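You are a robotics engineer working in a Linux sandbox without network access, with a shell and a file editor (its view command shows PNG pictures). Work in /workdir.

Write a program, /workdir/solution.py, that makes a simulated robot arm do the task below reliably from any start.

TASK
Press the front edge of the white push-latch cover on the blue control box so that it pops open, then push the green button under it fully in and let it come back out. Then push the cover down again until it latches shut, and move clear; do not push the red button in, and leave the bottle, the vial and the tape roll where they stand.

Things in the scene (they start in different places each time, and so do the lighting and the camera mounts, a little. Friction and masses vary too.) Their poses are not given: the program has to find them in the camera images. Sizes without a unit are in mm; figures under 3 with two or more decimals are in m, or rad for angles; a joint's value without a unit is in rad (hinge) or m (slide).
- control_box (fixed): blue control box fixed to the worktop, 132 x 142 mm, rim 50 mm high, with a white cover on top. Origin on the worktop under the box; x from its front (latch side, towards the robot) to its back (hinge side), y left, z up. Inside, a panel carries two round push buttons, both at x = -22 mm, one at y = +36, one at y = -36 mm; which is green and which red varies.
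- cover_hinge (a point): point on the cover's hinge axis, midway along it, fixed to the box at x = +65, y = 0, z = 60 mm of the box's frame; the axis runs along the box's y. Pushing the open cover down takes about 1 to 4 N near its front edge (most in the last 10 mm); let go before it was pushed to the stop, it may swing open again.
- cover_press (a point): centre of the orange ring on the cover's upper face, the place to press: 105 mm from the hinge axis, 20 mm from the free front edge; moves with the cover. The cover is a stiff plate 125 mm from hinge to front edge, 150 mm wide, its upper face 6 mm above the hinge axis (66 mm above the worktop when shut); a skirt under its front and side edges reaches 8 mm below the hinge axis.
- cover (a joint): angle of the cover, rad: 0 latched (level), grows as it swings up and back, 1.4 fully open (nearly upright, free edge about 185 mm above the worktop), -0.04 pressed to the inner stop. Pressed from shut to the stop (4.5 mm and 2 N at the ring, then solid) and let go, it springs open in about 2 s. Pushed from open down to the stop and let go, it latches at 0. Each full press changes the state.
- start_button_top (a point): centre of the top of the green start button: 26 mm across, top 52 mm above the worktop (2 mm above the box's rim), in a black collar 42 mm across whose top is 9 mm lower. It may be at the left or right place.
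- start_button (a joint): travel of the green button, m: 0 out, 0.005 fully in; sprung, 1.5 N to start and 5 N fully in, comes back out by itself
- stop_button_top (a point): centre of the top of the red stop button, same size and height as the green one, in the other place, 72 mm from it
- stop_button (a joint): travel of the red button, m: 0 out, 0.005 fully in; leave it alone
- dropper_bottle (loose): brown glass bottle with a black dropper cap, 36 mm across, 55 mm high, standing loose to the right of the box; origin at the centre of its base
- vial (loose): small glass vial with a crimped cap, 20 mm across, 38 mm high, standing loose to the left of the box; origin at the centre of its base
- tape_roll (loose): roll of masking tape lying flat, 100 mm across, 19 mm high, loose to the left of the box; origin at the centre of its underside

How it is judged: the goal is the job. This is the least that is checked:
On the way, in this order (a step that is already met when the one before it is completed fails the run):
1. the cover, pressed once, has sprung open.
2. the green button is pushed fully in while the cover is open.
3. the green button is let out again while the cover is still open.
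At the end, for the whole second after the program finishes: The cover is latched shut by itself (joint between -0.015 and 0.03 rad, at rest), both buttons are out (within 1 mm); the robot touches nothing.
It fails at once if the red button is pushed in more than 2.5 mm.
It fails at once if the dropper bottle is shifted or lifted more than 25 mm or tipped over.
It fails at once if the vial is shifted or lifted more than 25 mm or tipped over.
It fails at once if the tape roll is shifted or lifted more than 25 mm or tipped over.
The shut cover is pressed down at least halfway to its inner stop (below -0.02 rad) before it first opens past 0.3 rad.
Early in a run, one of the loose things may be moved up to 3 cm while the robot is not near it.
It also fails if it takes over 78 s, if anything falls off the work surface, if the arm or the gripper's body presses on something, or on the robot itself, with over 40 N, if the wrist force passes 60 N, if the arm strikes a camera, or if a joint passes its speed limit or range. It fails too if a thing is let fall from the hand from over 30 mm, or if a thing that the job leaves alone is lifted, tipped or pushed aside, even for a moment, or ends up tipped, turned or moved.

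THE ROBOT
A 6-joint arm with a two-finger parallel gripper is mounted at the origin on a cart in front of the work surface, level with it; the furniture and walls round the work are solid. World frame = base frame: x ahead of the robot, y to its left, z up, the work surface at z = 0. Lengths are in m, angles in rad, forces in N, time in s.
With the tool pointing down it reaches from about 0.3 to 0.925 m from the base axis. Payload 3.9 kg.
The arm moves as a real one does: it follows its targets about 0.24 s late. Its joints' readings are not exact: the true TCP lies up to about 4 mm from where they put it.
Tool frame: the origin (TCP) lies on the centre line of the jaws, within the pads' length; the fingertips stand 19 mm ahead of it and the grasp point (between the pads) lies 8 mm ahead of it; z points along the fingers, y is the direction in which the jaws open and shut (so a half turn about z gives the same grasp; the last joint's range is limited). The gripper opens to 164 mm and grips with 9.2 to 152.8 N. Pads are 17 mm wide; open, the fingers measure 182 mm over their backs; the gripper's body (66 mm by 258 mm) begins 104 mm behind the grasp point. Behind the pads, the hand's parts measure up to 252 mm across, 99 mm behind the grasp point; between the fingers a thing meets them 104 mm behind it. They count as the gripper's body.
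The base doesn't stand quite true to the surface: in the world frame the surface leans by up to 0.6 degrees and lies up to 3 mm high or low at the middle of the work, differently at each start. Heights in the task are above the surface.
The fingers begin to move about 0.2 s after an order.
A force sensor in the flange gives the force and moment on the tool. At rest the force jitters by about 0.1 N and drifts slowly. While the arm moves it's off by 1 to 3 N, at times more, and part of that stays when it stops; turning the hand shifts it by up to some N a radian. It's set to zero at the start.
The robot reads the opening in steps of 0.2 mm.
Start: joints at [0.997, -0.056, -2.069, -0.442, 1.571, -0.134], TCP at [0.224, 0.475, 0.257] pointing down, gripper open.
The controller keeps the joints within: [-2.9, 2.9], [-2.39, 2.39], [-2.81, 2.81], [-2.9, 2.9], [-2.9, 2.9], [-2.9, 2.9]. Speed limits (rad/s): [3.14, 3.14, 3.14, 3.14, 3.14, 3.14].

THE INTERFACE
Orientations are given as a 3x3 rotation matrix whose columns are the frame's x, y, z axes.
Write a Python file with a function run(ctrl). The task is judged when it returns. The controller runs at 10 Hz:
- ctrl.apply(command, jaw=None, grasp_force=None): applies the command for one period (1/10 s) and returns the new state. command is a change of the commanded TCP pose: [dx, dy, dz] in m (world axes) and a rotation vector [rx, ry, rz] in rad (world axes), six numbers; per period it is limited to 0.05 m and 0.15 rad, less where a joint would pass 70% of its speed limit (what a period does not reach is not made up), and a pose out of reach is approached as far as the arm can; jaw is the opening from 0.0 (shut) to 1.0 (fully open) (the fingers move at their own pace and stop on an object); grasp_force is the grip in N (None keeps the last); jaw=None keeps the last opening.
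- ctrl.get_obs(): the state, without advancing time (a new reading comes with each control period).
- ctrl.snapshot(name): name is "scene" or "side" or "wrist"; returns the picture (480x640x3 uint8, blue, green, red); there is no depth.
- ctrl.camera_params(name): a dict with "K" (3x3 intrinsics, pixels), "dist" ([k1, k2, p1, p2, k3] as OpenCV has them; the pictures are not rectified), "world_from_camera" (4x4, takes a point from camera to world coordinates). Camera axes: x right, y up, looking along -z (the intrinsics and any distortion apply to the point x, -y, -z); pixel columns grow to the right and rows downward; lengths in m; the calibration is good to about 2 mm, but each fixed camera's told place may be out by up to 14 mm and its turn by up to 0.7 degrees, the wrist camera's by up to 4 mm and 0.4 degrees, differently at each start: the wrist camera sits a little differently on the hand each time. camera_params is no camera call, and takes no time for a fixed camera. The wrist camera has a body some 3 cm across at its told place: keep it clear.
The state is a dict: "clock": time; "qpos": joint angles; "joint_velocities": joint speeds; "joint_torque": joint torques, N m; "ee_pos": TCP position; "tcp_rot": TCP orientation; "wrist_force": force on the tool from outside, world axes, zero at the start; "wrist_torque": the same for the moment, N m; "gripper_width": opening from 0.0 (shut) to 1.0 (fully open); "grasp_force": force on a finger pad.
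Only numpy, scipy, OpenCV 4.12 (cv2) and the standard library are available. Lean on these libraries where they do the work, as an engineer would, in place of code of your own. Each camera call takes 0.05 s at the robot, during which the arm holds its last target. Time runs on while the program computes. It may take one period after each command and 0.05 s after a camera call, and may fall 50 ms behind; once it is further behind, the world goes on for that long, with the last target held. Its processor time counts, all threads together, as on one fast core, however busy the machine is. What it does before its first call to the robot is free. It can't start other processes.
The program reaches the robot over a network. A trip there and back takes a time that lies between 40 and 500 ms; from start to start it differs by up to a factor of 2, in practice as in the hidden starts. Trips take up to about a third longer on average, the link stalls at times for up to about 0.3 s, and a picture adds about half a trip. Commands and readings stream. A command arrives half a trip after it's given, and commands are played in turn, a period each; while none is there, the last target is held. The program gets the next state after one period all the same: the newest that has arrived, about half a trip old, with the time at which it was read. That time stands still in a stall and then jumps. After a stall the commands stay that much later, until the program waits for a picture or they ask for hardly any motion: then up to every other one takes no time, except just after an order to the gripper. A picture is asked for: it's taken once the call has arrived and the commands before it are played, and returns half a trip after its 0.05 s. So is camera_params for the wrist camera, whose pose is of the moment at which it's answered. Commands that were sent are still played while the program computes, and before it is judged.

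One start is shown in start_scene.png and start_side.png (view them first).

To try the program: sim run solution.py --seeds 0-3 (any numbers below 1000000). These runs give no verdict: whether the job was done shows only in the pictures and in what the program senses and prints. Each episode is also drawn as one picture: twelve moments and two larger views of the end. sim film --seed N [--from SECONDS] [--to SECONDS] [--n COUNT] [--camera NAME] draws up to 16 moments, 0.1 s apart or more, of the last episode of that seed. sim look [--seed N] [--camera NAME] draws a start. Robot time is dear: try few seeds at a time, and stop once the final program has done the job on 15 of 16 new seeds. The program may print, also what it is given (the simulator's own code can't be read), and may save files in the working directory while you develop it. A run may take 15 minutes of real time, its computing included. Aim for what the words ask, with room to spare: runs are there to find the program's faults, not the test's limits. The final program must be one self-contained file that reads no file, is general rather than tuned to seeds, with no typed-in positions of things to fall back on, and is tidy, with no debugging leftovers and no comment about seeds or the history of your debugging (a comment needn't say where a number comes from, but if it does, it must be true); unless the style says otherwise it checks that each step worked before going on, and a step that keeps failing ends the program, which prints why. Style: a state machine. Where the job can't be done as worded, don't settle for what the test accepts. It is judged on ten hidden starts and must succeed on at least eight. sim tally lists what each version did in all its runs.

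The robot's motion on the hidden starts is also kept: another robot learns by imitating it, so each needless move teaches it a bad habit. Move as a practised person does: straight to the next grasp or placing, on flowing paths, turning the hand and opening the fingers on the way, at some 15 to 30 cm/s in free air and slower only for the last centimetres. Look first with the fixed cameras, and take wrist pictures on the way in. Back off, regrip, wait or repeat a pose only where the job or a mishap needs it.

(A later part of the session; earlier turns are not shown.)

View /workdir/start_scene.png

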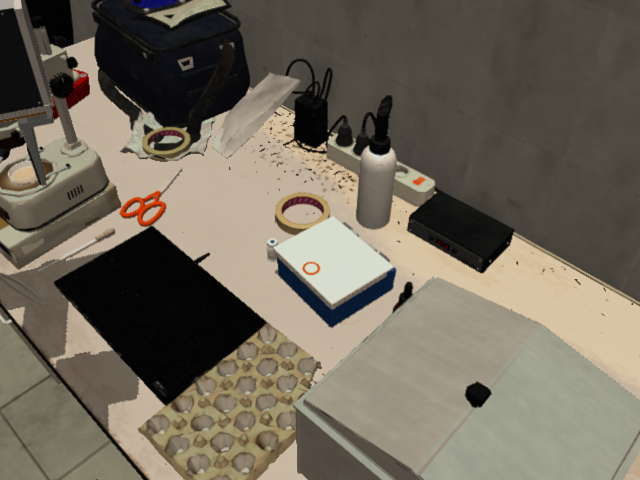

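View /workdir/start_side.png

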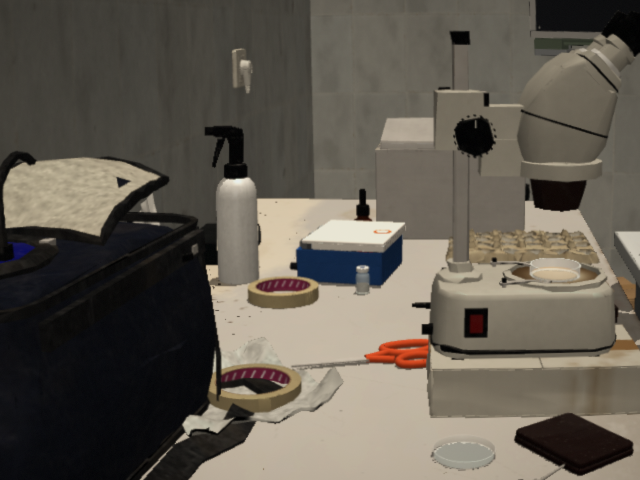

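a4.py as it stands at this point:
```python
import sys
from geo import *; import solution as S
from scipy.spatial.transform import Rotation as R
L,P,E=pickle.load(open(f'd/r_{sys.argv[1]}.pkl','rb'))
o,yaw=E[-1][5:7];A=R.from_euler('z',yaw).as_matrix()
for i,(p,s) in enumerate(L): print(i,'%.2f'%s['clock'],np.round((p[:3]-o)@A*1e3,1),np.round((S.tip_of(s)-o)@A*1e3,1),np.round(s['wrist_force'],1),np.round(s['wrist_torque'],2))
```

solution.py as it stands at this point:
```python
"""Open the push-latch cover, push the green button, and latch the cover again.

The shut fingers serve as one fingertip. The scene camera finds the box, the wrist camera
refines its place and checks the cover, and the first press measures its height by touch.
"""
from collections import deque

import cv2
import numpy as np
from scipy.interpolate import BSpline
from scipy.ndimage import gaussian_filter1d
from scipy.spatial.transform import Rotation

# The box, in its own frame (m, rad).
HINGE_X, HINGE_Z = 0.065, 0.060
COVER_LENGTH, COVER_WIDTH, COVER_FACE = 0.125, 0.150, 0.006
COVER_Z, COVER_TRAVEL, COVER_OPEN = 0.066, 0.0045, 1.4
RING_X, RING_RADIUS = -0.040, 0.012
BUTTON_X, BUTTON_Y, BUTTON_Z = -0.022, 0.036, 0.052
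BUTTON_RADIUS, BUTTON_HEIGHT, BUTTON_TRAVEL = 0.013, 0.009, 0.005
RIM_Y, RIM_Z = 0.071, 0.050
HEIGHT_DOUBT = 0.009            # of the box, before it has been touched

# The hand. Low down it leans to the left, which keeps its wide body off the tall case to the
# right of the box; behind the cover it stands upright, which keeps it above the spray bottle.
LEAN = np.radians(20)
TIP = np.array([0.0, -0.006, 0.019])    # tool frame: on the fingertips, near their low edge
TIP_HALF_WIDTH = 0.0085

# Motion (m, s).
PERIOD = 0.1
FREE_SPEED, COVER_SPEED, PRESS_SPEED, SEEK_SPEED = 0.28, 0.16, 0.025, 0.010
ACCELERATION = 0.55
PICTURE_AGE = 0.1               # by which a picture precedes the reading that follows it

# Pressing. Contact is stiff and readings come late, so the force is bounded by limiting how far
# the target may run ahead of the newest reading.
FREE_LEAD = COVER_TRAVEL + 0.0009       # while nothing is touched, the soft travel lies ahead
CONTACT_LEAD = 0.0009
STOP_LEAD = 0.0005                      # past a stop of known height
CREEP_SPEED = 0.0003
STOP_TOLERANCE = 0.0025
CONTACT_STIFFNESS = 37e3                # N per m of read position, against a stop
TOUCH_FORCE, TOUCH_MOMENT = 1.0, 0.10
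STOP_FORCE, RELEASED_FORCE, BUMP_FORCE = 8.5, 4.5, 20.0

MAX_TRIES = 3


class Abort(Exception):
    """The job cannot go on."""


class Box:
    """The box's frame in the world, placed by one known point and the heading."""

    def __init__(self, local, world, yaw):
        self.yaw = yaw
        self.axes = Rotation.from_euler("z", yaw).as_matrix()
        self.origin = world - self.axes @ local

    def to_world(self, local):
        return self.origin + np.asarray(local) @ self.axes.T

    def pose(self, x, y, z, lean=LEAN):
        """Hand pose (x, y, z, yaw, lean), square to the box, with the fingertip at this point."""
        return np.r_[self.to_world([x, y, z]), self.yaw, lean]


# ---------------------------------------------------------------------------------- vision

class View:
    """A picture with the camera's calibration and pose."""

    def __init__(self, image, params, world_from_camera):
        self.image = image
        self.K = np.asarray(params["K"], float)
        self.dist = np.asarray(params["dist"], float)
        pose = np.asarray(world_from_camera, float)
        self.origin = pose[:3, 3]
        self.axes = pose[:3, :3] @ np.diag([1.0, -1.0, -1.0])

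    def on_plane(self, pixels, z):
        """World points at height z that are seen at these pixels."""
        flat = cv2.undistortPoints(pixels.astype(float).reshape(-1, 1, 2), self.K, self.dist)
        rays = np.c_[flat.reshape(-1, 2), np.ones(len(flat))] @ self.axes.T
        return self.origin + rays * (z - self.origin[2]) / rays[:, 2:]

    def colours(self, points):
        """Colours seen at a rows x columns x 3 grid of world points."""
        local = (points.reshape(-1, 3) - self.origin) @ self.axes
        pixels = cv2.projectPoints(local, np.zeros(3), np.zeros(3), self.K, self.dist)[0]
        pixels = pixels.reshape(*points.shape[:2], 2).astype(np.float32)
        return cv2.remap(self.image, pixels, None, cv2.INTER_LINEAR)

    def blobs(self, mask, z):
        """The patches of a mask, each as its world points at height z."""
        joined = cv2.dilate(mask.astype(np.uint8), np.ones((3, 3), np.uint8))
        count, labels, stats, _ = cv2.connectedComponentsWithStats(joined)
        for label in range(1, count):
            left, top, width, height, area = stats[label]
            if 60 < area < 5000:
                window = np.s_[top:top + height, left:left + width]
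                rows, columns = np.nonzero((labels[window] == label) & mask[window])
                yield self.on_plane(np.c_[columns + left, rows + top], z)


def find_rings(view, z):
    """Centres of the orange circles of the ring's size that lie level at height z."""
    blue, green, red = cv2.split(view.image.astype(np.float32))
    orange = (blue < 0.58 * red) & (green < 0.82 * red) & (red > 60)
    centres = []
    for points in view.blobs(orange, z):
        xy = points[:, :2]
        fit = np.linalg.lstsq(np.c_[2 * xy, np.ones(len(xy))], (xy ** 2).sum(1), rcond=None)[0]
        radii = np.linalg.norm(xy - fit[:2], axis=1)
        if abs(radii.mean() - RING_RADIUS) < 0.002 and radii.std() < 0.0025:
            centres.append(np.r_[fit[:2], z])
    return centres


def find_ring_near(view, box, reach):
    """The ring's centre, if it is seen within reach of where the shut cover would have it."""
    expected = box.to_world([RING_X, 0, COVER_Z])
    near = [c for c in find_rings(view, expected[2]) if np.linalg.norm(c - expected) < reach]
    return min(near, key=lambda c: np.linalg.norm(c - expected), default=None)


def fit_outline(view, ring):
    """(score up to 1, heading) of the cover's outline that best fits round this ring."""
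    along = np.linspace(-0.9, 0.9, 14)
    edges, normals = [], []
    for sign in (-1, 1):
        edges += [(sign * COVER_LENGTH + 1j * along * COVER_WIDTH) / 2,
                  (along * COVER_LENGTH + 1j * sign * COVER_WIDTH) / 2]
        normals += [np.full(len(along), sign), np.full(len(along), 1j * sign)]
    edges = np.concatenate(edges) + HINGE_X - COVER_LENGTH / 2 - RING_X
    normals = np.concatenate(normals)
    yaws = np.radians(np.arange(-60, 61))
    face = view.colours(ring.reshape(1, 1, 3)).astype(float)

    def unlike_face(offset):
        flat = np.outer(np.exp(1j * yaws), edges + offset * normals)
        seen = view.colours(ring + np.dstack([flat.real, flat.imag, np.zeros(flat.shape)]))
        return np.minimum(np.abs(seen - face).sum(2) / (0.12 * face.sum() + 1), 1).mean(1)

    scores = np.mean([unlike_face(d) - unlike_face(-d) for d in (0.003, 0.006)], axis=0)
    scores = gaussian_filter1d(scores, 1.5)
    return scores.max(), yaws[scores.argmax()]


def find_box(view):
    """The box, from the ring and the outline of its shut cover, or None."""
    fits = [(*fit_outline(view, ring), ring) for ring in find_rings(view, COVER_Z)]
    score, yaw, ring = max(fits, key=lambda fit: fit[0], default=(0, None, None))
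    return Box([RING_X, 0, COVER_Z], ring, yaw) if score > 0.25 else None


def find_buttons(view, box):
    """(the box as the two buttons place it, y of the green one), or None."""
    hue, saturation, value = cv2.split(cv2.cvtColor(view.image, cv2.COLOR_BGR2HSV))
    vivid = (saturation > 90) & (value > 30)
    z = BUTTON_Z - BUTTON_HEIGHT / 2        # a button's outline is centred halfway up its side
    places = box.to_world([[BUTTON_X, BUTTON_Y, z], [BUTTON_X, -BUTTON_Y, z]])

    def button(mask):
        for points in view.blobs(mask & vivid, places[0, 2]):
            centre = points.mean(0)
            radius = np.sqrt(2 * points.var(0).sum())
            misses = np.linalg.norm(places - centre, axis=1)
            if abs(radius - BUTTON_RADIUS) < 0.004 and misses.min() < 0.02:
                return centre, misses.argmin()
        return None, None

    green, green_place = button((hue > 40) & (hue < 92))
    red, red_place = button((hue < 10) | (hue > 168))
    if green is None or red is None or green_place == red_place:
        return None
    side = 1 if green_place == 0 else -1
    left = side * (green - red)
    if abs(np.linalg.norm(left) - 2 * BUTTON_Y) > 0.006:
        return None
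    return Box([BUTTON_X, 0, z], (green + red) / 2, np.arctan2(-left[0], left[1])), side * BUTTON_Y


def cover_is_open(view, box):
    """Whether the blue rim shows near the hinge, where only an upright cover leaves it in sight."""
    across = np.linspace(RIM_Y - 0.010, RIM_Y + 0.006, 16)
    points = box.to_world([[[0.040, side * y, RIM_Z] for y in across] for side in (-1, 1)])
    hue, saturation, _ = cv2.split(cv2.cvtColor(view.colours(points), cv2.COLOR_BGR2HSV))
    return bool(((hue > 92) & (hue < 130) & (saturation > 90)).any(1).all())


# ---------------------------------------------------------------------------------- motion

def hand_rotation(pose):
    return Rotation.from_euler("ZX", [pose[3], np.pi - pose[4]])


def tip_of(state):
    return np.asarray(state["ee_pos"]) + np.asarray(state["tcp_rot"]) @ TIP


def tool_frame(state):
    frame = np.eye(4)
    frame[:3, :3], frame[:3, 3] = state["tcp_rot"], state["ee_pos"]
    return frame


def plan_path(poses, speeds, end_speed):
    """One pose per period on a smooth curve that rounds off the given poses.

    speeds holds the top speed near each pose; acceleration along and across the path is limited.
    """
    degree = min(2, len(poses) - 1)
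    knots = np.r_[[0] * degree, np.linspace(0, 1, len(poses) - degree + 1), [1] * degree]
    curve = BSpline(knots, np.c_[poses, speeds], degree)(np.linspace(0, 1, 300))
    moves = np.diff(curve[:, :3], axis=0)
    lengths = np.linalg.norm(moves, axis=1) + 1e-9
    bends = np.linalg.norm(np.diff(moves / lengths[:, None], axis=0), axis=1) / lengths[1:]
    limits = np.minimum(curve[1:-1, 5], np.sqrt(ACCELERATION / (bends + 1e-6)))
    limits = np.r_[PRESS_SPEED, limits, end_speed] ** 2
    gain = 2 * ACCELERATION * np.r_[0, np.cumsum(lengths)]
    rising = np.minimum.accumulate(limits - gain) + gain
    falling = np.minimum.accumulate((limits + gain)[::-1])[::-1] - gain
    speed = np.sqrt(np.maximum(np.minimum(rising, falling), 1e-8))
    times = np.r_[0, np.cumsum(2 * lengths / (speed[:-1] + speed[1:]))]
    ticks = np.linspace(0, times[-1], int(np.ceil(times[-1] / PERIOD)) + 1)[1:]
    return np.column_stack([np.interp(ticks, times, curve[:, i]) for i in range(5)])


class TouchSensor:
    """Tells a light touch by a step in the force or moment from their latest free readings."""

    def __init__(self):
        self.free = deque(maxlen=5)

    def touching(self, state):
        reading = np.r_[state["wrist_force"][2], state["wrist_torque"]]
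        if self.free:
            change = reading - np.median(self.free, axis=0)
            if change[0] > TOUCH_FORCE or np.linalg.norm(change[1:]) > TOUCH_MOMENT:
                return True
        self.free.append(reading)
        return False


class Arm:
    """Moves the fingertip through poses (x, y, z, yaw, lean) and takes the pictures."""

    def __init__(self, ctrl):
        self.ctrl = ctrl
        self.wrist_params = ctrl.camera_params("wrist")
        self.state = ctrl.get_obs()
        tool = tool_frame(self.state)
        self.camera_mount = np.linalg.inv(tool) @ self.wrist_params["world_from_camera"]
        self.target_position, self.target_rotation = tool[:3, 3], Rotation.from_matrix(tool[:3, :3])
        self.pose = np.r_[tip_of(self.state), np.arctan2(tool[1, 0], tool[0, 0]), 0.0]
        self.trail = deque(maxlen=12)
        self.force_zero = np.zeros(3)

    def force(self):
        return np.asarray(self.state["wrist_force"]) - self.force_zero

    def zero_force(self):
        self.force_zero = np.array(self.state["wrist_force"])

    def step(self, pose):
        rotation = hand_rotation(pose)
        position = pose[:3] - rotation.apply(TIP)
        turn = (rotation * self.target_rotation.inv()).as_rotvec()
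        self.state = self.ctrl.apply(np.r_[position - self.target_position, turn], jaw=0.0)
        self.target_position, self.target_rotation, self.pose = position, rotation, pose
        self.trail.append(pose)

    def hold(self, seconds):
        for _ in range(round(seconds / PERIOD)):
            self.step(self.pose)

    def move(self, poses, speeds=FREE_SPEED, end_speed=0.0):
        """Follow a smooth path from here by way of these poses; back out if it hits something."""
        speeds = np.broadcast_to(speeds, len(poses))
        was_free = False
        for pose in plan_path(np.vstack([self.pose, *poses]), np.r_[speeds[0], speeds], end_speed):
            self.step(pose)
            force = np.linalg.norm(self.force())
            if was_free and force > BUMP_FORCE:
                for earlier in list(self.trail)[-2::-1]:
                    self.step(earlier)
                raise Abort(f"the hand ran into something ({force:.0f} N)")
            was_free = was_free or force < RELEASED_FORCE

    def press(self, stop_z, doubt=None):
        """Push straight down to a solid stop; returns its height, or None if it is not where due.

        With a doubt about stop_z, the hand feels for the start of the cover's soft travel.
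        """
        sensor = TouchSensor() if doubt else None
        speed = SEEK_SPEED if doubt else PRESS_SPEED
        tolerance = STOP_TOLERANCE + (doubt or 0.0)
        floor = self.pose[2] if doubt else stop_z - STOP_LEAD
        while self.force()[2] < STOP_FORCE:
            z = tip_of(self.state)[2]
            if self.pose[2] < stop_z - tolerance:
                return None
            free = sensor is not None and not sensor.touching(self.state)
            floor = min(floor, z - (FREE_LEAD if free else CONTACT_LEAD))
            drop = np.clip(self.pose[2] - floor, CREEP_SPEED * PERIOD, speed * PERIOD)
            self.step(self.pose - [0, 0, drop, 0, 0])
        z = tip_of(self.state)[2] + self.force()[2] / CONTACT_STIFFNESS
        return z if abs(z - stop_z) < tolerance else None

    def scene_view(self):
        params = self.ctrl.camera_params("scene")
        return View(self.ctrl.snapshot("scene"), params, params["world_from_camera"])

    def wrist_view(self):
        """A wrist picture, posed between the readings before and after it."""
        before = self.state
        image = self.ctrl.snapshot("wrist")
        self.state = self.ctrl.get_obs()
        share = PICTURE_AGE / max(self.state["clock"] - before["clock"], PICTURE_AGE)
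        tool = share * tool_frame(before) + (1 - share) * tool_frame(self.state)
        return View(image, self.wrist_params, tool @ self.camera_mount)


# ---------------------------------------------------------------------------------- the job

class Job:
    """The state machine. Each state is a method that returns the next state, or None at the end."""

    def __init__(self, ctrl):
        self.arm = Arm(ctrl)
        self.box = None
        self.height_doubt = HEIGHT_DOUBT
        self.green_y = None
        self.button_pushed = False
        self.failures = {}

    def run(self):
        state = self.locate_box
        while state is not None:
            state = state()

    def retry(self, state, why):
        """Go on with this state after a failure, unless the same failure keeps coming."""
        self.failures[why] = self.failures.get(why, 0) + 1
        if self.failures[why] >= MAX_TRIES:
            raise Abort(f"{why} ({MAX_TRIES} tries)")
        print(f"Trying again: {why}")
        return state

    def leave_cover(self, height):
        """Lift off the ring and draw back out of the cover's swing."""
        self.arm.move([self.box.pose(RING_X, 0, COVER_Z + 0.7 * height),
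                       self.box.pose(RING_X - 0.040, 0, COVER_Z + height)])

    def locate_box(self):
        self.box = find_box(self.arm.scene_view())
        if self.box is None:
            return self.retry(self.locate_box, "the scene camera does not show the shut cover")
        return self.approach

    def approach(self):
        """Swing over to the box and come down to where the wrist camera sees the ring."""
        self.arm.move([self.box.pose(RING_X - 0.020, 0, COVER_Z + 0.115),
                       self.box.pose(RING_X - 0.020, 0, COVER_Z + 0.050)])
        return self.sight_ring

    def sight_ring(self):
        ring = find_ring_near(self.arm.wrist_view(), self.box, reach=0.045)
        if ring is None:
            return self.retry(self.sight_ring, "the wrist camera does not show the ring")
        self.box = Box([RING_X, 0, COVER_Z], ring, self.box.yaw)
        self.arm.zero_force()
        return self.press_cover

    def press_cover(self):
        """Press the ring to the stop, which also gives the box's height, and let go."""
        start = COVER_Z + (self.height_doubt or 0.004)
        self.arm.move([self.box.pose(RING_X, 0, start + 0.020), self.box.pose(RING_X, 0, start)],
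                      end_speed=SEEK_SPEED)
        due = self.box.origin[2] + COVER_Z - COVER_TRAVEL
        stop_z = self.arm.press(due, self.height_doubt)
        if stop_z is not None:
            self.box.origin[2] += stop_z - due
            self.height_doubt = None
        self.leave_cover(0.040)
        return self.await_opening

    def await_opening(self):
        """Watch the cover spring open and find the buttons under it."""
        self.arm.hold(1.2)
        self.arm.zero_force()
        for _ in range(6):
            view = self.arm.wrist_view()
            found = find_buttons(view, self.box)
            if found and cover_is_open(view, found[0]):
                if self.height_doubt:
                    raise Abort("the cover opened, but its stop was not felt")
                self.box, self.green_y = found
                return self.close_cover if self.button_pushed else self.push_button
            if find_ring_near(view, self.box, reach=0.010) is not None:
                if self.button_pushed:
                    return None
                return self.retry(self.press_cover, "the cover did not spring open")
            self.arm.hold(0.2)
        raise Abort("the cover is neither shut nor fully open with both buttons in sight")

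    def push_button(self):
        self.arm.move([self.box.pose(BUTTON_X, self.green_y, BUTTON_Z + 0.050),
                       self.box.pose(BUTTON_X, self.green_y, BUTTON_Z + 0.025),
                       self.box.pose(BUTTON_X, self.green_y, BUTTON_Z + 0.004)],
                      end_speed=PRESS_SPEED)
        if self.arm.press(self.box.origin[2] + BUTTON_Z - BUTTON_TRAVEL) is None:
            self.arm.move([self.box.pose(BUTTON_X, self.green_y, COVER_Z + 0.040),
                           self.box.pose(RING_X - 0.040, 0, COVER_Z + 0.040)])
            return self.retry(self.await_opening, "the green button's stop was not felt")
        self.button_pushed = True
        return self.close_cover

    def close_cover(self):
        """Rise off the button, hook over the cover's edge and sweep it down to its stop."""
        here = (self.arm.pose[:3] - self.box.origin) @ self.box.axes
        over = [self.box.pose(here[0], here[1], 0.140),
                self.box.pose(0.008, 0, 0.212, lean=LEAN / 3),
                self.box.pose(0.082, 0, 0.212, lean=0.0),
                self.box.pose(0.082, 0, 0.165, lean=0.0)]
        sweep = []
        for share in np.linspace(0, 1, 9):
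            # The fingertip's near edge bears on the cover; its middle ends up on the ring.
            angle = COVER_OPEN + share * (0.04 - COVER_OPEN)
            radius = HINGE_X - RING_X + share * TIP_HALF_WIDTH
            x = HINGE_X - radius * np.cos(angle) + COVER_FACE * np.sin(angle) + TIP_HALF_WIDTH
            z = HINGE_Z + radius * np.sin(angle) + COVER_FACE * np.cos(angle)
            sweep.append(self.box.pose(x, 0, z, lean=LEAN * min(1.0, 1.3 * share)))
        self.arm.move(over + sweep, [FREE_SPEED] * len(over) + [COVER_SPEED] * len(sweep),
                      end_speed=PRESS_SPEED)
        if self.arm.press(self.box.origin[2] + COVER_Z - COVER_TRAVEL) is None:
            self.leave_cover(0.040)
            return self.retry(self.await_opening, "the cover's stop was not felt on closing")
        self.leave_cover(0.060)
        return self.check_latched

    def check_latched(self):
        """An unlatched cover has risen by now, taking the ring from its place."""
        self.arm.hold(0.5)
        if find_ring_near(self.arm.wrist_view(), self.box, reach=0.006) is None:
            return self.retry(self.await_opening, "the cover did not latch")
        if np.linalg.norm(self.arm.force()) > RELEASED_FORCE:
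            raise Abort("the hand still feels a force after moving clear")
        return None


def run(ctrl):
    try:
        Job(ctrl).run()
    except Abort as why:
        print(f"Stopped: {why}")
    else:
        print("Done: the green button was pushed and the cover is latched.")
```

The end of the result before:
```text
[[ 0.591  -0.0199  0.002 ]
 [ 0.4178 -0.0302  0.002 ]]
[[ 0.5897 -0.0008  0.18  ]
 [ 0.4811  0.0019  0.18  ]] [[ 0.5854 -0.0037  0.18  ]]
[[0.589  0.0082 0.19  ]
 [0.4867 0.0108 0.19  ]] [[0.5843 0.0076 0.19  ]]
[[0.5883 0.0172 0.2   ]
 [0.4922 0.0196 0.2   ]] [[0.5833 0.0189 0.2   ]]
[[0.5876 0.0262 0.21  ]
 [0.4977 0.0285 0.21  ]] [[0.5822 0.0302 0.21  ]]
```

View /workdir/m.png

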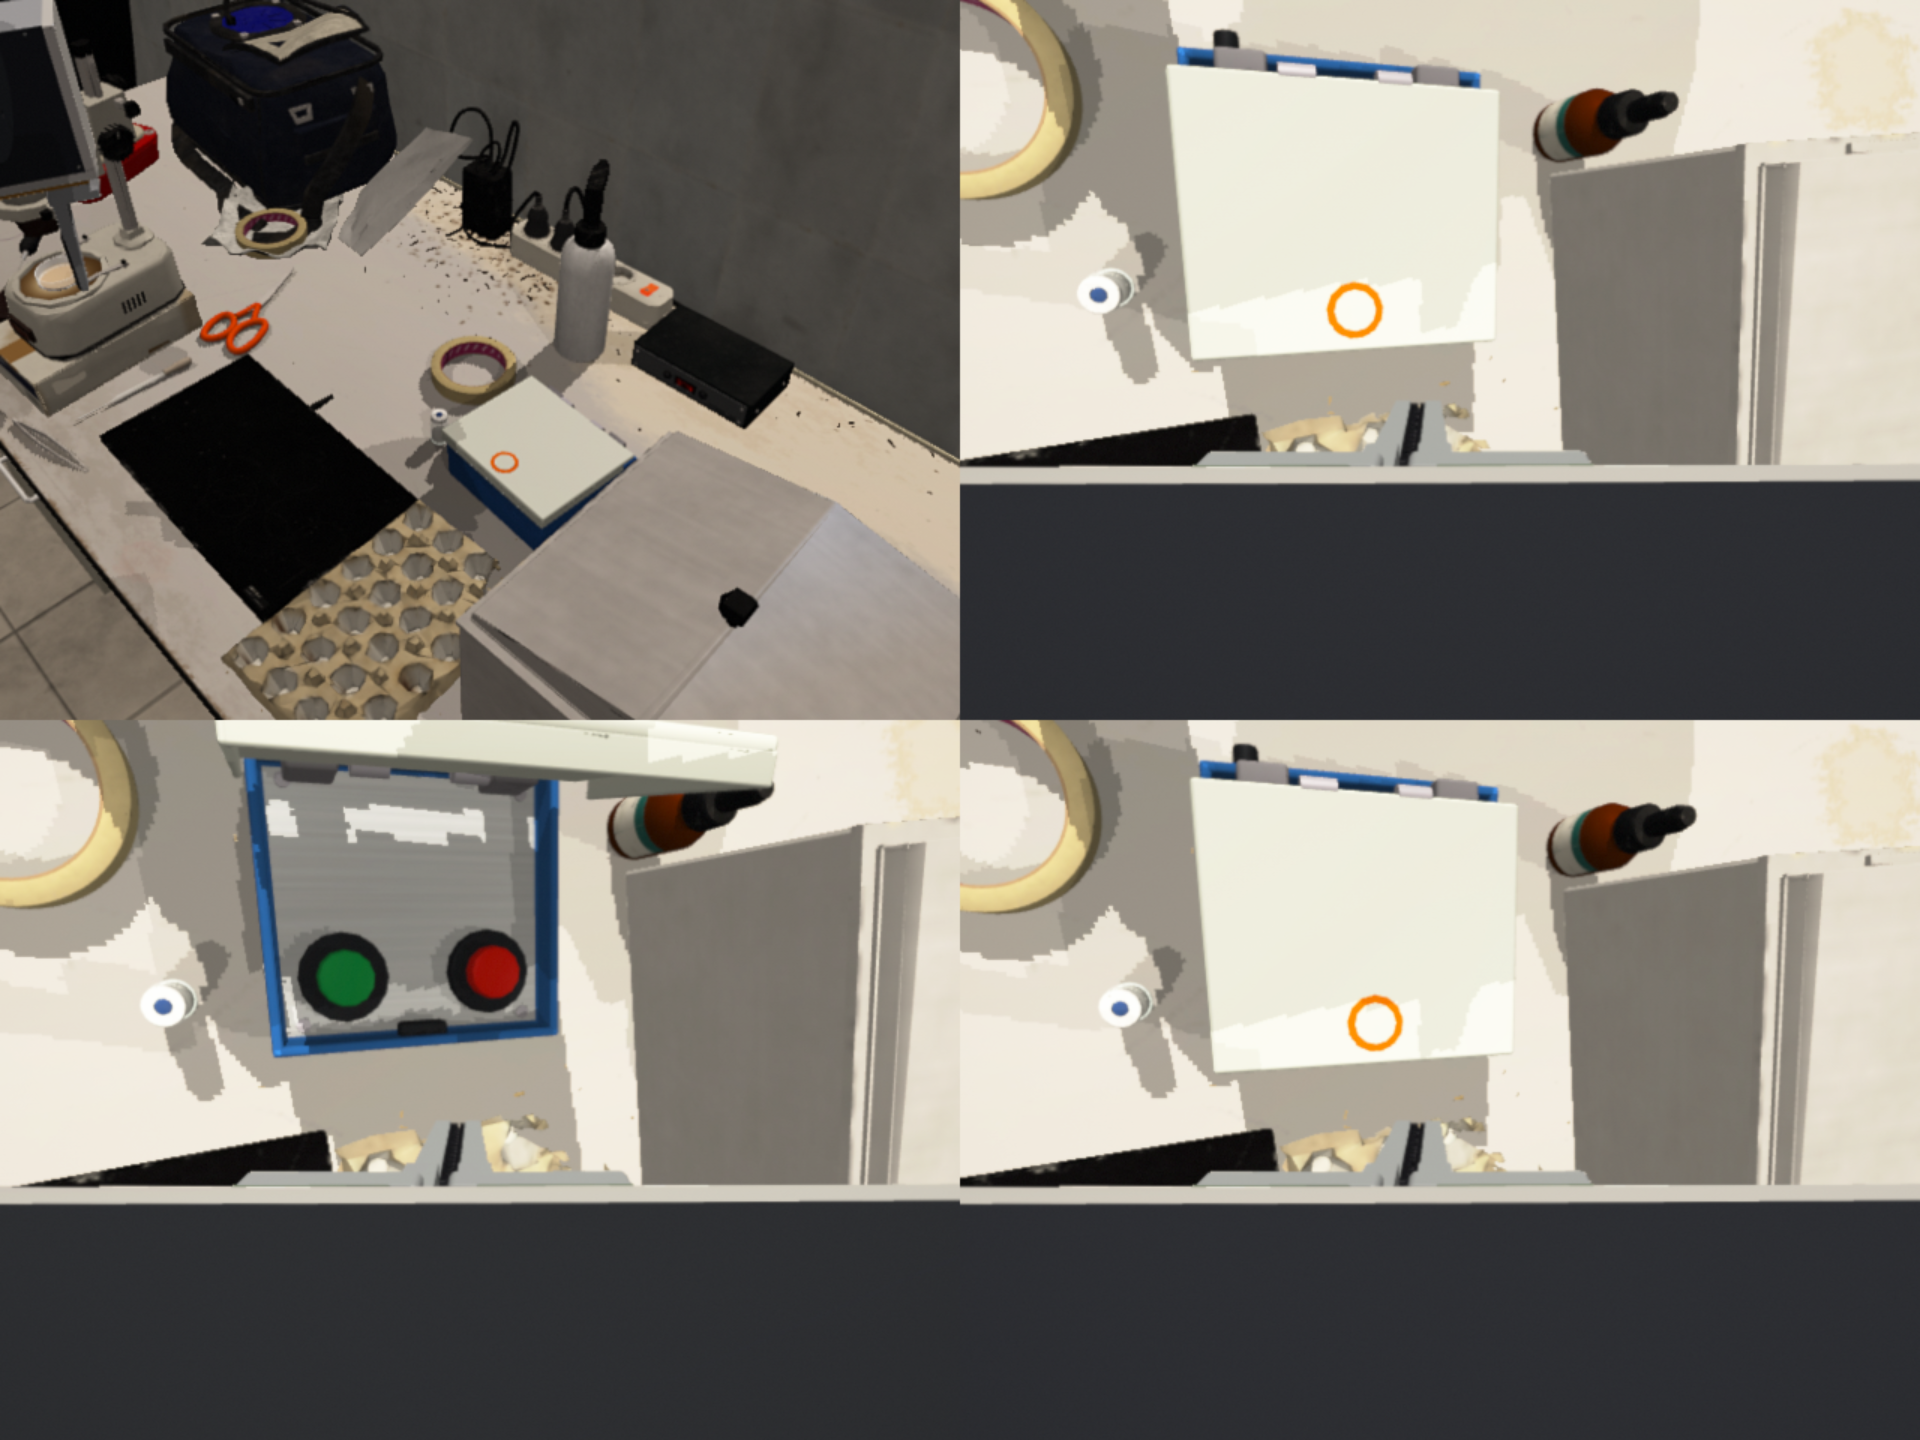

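```bash
cd /workdir; python3 - <<'E'
s=open('solution.py').read()
s=s.replace('''        self.arm.move([self.box.pose(RING_X - 0.020, 0, COVER_Z + 0.115),
                       self.box.pose(RING_X - 0.020, 0, COVER_Z + 0.050)])
''','''        self.arm.move([self.box.pose(RING_X - 0.015, 0, COVER_Z + height)
                       for height in (0.135, 0.070, 0.045)])
''')
s=s.replace("STOP_LEAD = 0.0005 ","STOP_LEAD = 0.0008 ").replace("COVER_TRAVEL + 0.0009 ","COVER_TRAVEL + 0.0012 ").replace("CONTACT_LEAD = 0.0009","CONTACT_LEAD = 0.0010").replace("CREEP_SPEED = 0.0003","CREEP_SPEED = 0.0005").replace("= 1.0, 0.10","= 1.25, 0.10")
s=s.replace('''            free = sensor is not None and not sensor.touching(self.state)
''','''            free = sensor is not None and not sensor.touching(self.state, z)
''')
s=s.replace('''    def __init__(self):
        self.free = deque(maxlen=5)

    def touching(self, state):
        reading = np.r_[state["wrist_force"][2], state["wrist_torque"]]
        if self.free:
''','''    def __init__(self, clear_above):
        self.clear_above = clear_above
        self.free = deque(maxlen=5)

    def touching(self, state, z):
        reading = np.r_[state["wrist_force"][2], state["wrist_torque"]]
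        if self.free and z < self.clear_above:
''')
s=s.replace("TouchSensor() if doubt","TouchSensor(stop_z + COVER_TRAVEL + doubt) if doubt")
open('solution.py','w').write(s)
E
cat solution.py tail.py > dev.py; sim run dev.py --seeds 1,10,31,35 || true
```

```text
seed 1: ran (20.34 s)
  peaks (forces smoothed over 0.04 s; joint_speed as a share of its limit): {'wrist_N': 13.16, 'joint_speed': 0.17}
  printed:
    Done: the green button was pushed and the cover is latched.
    key 96240382 pics [0, 3.3, 9.4, 18.9]
    press t=3.9 n=33 err=1.51 Fz=11.2 F=13.6 [587.3 263.6   0. ] 15.0 None
    press t=10.6 n=21 err=-0.22 Fz=10.5 F=11.3 [587.4 264.2   1.5] 15.1 0.036
    press t=15.7 n=17 err=0.02 Fz=10.4 F=10.7 [587.4 264.2   1.5] 15.1 0.036
seed 10: ran (21.27 s)
  peaks (forces smoothed over 0.04 s; joint_speed as a share of its limit): {'wrist_N': 11.4, 'joint_speed': 0.17}
  printed:
    Done: the green button was pushed and the cover is latched.
    key 99369270 pics [0, 3.5, 10.4, 19.9]
    press t=4.1 n=42 err=2.66 Fz=10.5 F=12.9 [609.8 150.8   0. ] -13.0 None
    press t=11.6 n=21 err=-0.31 Fz=10.3 F=11.1 [610.6 152.4   2.7] -12.2 -0.036
    press t=16.7 n=16 err=0.01 Fz=10.4 F=10.7 [610.6 152.4   2.7] -12.2 -0.036
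seed 31: ran (18.37 s)
  peaks (forces smoothed over 0.04 s; joint_speed as a share of its limit): {'wrist_N': 13.94, 'joint_speed': 0.2}
  printed:
    Done: the green button was pushed and the cover is latched.
    key 96047337 pics [0, 3.4, 8.6, 17.0]
    press t=4.1 n=24 err=1.63 Fz=11.9 F=14.2 [609.2 123.7   0. ] -1.0 None
    press t=9.8 n=16 err=-0.24 Fz=10.7 F=12.0 [610.3 124.1   1.6] -1.6 -0.036
    press t=14.4 n=11 err=0.09 Fz=11.7 F=12.2 [610.3 124.1   1.6] -1.6 -0.036
seed 35: ran (18.03 s)
  peaks (forces smoothed over 0.04 s; joint_speed as a share of its limit): {'wrist_N': 14.56, 'joint_speed': 0.24}
  printed:
    Done: the green button was pushed and the cover is latched.
    key 84294676 pics [0, 3.1, 8.5, 16.7]
    press t=3.8 n=26 err=1.64 Fz=12.3 F=14.7 [578.5 185.1   0. ] 15.0 None
    press t=9.7 n=14 err=-0.28 Fz=11.1 F=12.5 [578.8 186.5   1.6] 15.2 -0.036
    press t=14.1 n=11 err=0.05 Fz=11.3 F=11.6 [578.8 186.5   1.6] 15.2 -0.036
seed 1 drawn, picture: /workdir/pics/film_7_1.png
seed 10 drawn, picture: /workdir/pics/film_7_10.png
seed 31 drawn, picture: /workdir/pics/film_7_31.png
seed 35 drawn, picture: /workdir/pics/film_7_35.png
4 run
```

View /workdir/pics/film_7_31.png

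```bash
cd /workdir; python3 a4.py 99369270 | sed -n '20,82p;105,130p'; sim film --seed 10 --from 13.5 --to 16.5 --n 12 --camera scene
```

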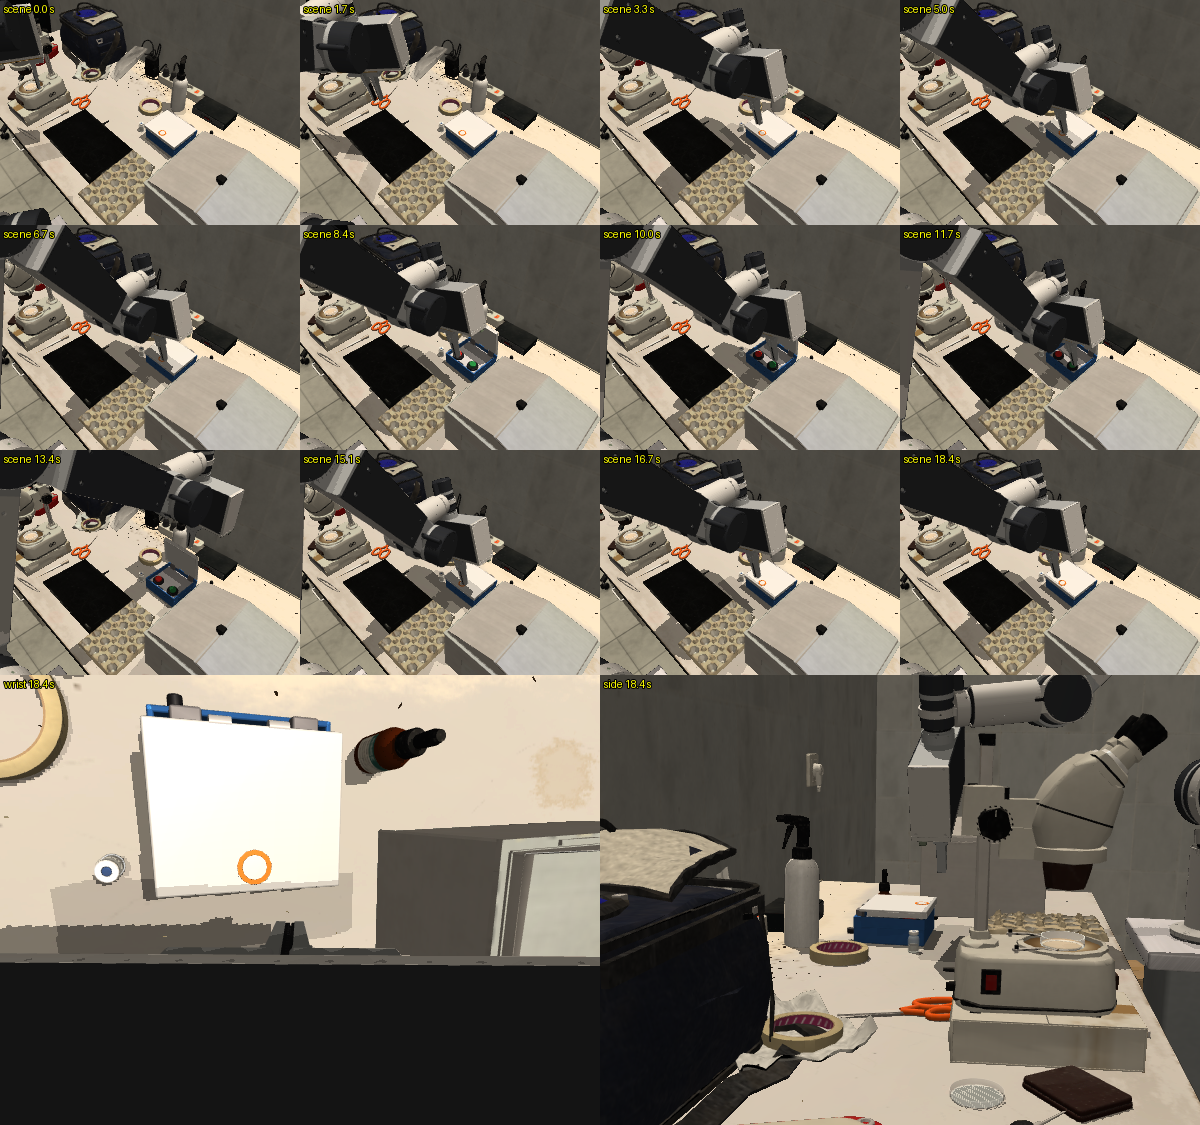

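```text
19 2.36 [-52.5  16.2 172.8] [-145.6   68.   199.5] [ 1.7  1.3 -0.5] [ 0.58  0.12 -0.01]
20 2.52 [-48.2  13.8 167.3] [-109.7   48.2  192.4] [2.  1.3 0.3] [ 0.66 -0.01  0.01]
21 2.62 [-48.   13.7 160.5] [-89.8  37.1 187.4] [ 3.5  1.  -0.7] [ 0.66 -0.08  0.  ]
22 2.71 [-48.   13.7 148.6] [-74.5  28.5 182.5] [ 3.1  1.4 -1. ] [ 0.67 -0.17  0.02]
23 2.81 [-48.   13.7 132.2] [-62.1  21.5 177. ] [ 3.7  2.1 -1.2] [ 0.66 -0.2   0.01]
24 2.92 [-48.   13.7 118.9] [-54.2  16.9 170.6] [ 3.7  1.1 -0.6] [ 0.68 -0.18  0.02]
25 2.96 [-48.   13.7 111. ] [-52.5  16.  167.8] [3.5 1.5 0.2] [ 0.68 -0.17 -0.01]
26 3.12 [-48.   13.7 108.3] [-48.   15.3 154. ] [ 3.   1.4 -0. ] [ 0.71 -0.16 -0.01]
27 3.57 [-46.4  10.6 104.7] [-47.8  14.3 111.8] [ 3.   1.5 -1.8] [ 0.78 -0.12 -0.01]
28 3.67 [-43.6   5.1  96.6] [-47.7  14.3 110.3] [ 3.   1.3 -0.6] [ 0.78 -0.13 -0.  ]
29 3.75 [-41.2   0.3  84.5] [-47.6  14.2 109.7] [2.9 1.3 0.1] [ 0.78 -0.1  -0.  ]
30 3.87 [-40.5  -1.1  75.9] [-46.9  12.9 107.8] [2.4 1.8 0.2] [ 0.77 -0.12 -0.03]
31 3.97 [-40.5  -1.2  72.3] [-45.4  10.  103.6] [2.8 2.  0. ] [ 0.74 -0.1  -0.03]
32 4.07 [-40.5  -1.2  72.3] [-43.4   6.2  96.6] [ 2.9  2.  -0.6] [ 0.73 -0.14 -0.02]
33 4.17 [-40.5  -1.2  72.2] [-42.    2.7  87.7] [ 2.6  1.7 -0.4] [ 0.73 -0.14 -0.03]
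34 4.27 [-40.5  -1.2  72.2] [-41.2   0.6  80.3] [ 2.9  1.8 -1.4] [ 0.76 -0.14 -0.02]
35 4.37 [-40.5  -1.2  72.1] [-40.8  -0.3  76. ] [ 2.5  1.4 -1.6] [ 0.78 -0.14 -0.01]
36 4.46 [-40.5  -1.2  71.1] [-40.5  -0.6  74.3] [ 2.6  0.8 -1. ] [ 0.77 -0.14  0.  ]
37 4.52 [-40.5  -1.2  70.1] [-40.3  -0.6  73.8] [ 2.5  1.2 -0.5] [ 0.77 -0.14 -0.  ]
38 4.67 [-40.5  -1.2  69.1] [-40.2  -0.7  73.2] [ 2.6  1.4 -0.7] [ 0.77 -0.13 -0.  ]
39 4.75 [-40.5  -1.2  68.1] [-40.2  -0.7  72.9] [ 2.5  1.3 -0.8] [ 0.76 -0.14 -0.02]
40 4.80 [-40.5  -1.2  67.2] [-40.2  -0.7  72.6] [ 2.2  1.3 -0.6] [ 0.75 -0.15 -0.02]
41 4.80 [-40.5  -1.2  66.9] [-40.2  -0.7  72.6] [ 2.2  1.3 -0.6] [ 0.75 -0.15 -0.02]
42 5.07 [-40.5  -1.2  66.9] [-40.3  -0.8  70.3] [ 2.7  1.2 -1. ] [ 0.76 -0.14 -0.01]
43 5.17 [-40.5  -1.2  65.9] [-40.3  -0.8  69.4] [ 2.4  1.5 -0.8] [ 0.77 -0.13 -0.01]
44 5.24 [-40.5  -1.2  64.9] [-40.3  -0.8  69.1] [ 2.2  1.5 -0.6] [ 0.77 -0.13 -0.02]
45 5.36 [-40.5  -1.2  63.9] [-40.3  -0.8  68.5] [ 2.5  1.4 -0.9] [ 0.77 -0.13 -0.02]
46 5.47 [-40.5  -1.2  62.9] [-40.3  -0.8  68. ] [ 2.7  1.6 -0.7] [ 0.75 -0.12 -0.02]
47 5.54 [-40.5  -1.2  62.3] [-40.2  -0.8  67.5] [ 2.5  1.6 -0.6] [ 0.75 -0.13 -0.01]
48 5.54 [-40.5  -1.2  61.8] [-40.2  -0.8  67.5] [ 2.5  1.6 -0.6] [ 0.75 -0.13 -0.01]
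49 5.77 [-40.5  -1.2  61.7] [-40.2  -0.8  65.6] [0.8 2.1 1.4] [ 0.68  0.25 -0.13]
50 5.87 [-40.5  -1.2  61.7] [-40.3  -0.8  64.6] [1.  2.3 0.8] [ 0.76  0.29 -0.16]
51 5.97 [-40.5  -1.2  61.6] [-40.3  -0.8  63.8] [1.  2.7 1.4] [ 0.8   0.33 -0.16]
52 6.04 [-40.5  -1.2  61.6] [-40.3  -0.9  63.2] [1.4 2.7 1.3] [ 0.79  0.35 -0.17]
53 6.14 [-40.5  -1.2  61.5] [-40.3  -0.9  62.7] [1.2 2.4 0.8] [ 0.79  0.34 -0.17]
54 6.26 [-40.5  -1.2  61.5] [-40.3  -0.8  62.4] [0.8 2.5 1. ] [ 0.79  0.37 -0.18]
55 6.37 [-40.5  -1.2  61.4] [-40.3  -0.9  62.3] [0.7 2.5 1.1] [ 0.78  0.38 -0.2 ]
56 6.44 [-40.5  -1.2  61.3] [-40.3  -0.9  62.2] [0.6 2.5 1. ] [ 0.79  0.4  -0.2 ]
57 6.57 [-40.5  -1.2  61.2] [-40.3  -0.8  62.2] [0.8 2.6 1.2] [ 0.78  0.41 -0.19]
58 6.66 [-40.5  -1.2  61.2] [-40.3  -0.9  62.1] [0.6 2.4 1.1] [ 0.78  0.43 -0.2 ]
59 6.72 [-40.5  -1.2  61.1] [-40.3  -0.8  62.1] [0.8 2.5 1.2] [ 0.77  0.44 -0.2 ]
60 6.87 [-40.5  -1.2  61.1] [-40.3  -0.8  61.9] [0.4 2.3 1.2] [ 0.78  0.44 -0.21]
61 6.94 [-40.5  -1.2  60.9] [-40.3  -0.8  61.9] [0.7 2.4 1.3] [ 0.77  0.45 -0.2 ]
62 7.07 [-40.5  -1.2  60.9] [-40.3  -0.8  61.8] [0.5 2.6 1.3] [ 0.78  0.47 -0.21]
63 7.15 [-40.5  -1.2  60.8] [-40.3  -0.8  61.8] [1.  2.5 1. ] [ 0.75  0.41 -0.19]
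64 7.26 [-40.5  -1.2  60.8] [-40.3  -0.8  61.7] [0.7 2.1 1.2] [ 0.74  0.43 -0.2 ]
65 7.35 [-40.5  -1.2  60.7] [-40.3  -0.8  61.6] [0.6 2.3 1.7] [ 0.75  0.45 -0.2 ]
66 7.45 [-40.5  -1.2  60.6] [-40.3  -0.8  61.6] [0.6 2.2 1.5] [ 0.75  0.45 -0.2 ]
67 7.57 [-40.5  -1.2  60.6] [-40.3  -0.8  61.5] [0.  2.5 2.2] [ 0.72  0.56 -0.23]
68 7.65 [-40.5  -1.2  60.5] [-40.3  -0.8  61.5] [-0.4  2.5  2.5] [ 0.68  0.65 -0.27]
69 7.74 [-40.5  -1.2  60.4] [-40.3  -0.8  61.4] [-0.6  2.6  3.1] [ 0.64  0.78 -0.31]
70 7.86 [-40.5  -1.2  60.4] [-40.3  -0.8  61.4] [-1.4  2.4  4.3] [ 0.56  0.98 -0.38]
71 7.95 [-40.5  -1.2  60.3] [-40.2  -0.8  61.3] [-2.   2.8  5.2] [ 0.49  1.17 -0.43]
72 8.06 [-40.5  -1.2  60.3] [-40.2  -0.8  61.3] [-2.9  2.4  6.1] [ 0.43  1.34 -0.46]
73 8.16 [-40.5  -1.2  60.2] [-40.2  -0.8  61.3] [-3.3  2.5  6.9] [ 0.37  1.47 -0.51]
74 8.27 [-40.7  -1.2  65.1] [-40.2  -0.8  61.2] [-3.6  2.7  7.3] [ 0.3   1.62 -0.56]
75 8.37 [-42.6  -1.2  74.7] [-40.2  -0.8  61.2] [-3.9  2.3  8.1] [ 0.27  1.72 -0.59]
76 8.45 [-49.   -1.1  86.8] [-40.2  -0.8  61.2] [-4.2  2.5  8.5] [ 0.22  1.84 -0.62]
77 8.56 [-60.1  -0.9  96.8] [-40.3  -0.8  61.3] [-0.8  3.   5.1] [ 0.6   0.84 -0.32]
78 8.63 [-71.1  -0.8 102.7] [-41.   -1.3  62.6] [ 3.1  1.9 -0.3] [ 0.8  -0.37  0.07]
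79 8.77 [-78.1  -0.7 105.3] [-43.   -1.9  71.6] [ 3.2  1.  -2. ] [ 0.71 -0.36  0.05]
80 8.84 [-80.5  -0.6 106. ] [-45.8  -1.6  79.4] [ 3.2  1.1 -1.7] [ 0.7  -0.31  0.04]
81 8.91 [-80.5  -0.6 106. ] [-49.6  -0.9  86.8] [ 3.2  1.4 -0.2] [ 0.69 -0.29  0.06]
104 11.62 [-22.  -36.   53.5] [-22.8 -34.6  89.7] [ 2.5  0.7 -0.5] [ 0.72 -0.08 -0.01]
105 11.67 [-22. -36.  51.] [-21.6 -34.5  87.9] [2.8 2.1 0.4] [ 0.71 -0.17  0.  ]
106 11.82 [-22.  -36.   48.5] [-21.4 -35.   74.9] [ 2.6  1.9 -0.9] [ 0.77 -0.12  0.  ]
107 11.91 [-22.  -36.   46.2] [-21.7 -35.3  67.6] [ 2.3  1.6 -1.1] [ 0.78 -0.12 -0.04]
108 12.03 [-22.  -36.   46.2] [-21.8 -35.5  60.4] [ 2.9  1.3 -0.9] [ 0.77 -0.11 -0.01]
109 12.12 [-22.  -36.   46.1] [-21.8 -35.5  56.4] [ 2.9  1.5 -0.7] [ 0.76 -0.09 -0.01]
110 12.19 [-22. -36.  46.] [-21.7 -35.5  54.3] [ 2.7  1.1 -0.5] [ 0.77 -0.12 -0.01]
111 12.32 [-22. -36.  46.] [-21.6 -35.5  50.9] [1.7 1.  0.9] [ 0.68  0.17 -0.08]
112 12.43 [-22.  -36.   45.9] [-21.6 -35.5  48.7] [1.3 1.6 3.2] [ 0.62  0.37 -0.14]
113 12.47 [-22.  -36.   45.9] [-21.6 -35.5  48.1] [0.9 2.1 3.3] [ 0.6   0.41 -0.16]
114 12.62 [-22.  -36.   45.8] [-21.6 -35.5  47.3] [0.9 2.  3.7] [ 0.57  0.47 -0.19]
115 12.72 [-22.  -36.   45.8] [-21.7 -35.5  47. ] [1.1 2.5 4.1] [ 0.56  0.46 -0.17]
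116 12.81 [-22.  -36.   45.7] [-21.7 -35.5  46.8] [1.2 2.3 4.3] [ 0.58  0.43 -0.17]
117 12.91 [-22.  -36.   45.7] [-21.7 -35.5  46.7] [1.5 2.2 4.3] [ 0.58  0.38 -0.16]
118 12.96 [-22.  -36.   45.6] [-21.7 -35.5  46.7] [1.6 2.5 4.4] [ 0.6   0.35 -0.14]
119 13.10 [-22.  -36.   45.6] [-21.7 -35.5  46.6] [1.4 2.4 4.3] [ 0.61  0.3  -0.13]
120 13.22 [-22.  -36.   45.5] [-21.7 -35.5  46.5] [1.2 2.5 5.3] [ 0.55  0.39 -0.15]
121 13.32 [-22.  -36.   45.5] [-21.7 -35.6  46.5] [1.  2.5 5.6] [ 0.51  0.47 -0.17]
122 13.42 [-22.  -36.   45.4] [-21.7 -35.5  46.5] [0.8 2.5 6.1] [ 0.48  0.53 -0.2 ]
123 13.53 [-22.  -36.   45.4] [-21.6 -35.5  46.5] [0.3 2.8 6.6] [ 0.43  0.64 -0.22]
124 13.60 [-22.  -36.   45.3] [-21.6 -35.5  46.5] [0.3 2.3 7.2] [ 0.4   0.72 -0.26]
125 13.72 [-22.  -36.   51.1] [-21.6 -35.5  46.4] [-0.1  2.4  7.7] [ 0.35  0.83 -0.28]
126 13.79 [-21.9 -35.9  60.5] [-21.6 -35.5  46.4] [-0.5  2.6  7.8] [ 0.31  0.89 -0.3 ]
127 13.93 [-21.6 -35.5  75.9] [-21.6 -35.5  46.4] [-1.1  2.7  8.8] [ 0.29  1.05 -0.34]
128 14.03 [-20.7 -34.4  96.3] [-21.6 -35.5  46.4] [-0.4  2.8  8.2] [ 0.33  0.96 -0.33]
129 14.12 [-18.7 -32.  121.5] [-22.  -35.7  48.1] [6.1 2.9 2. ] [ 0.9  -0.93  0.24]
picture: /workdir/pics/part_1_10.png
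```

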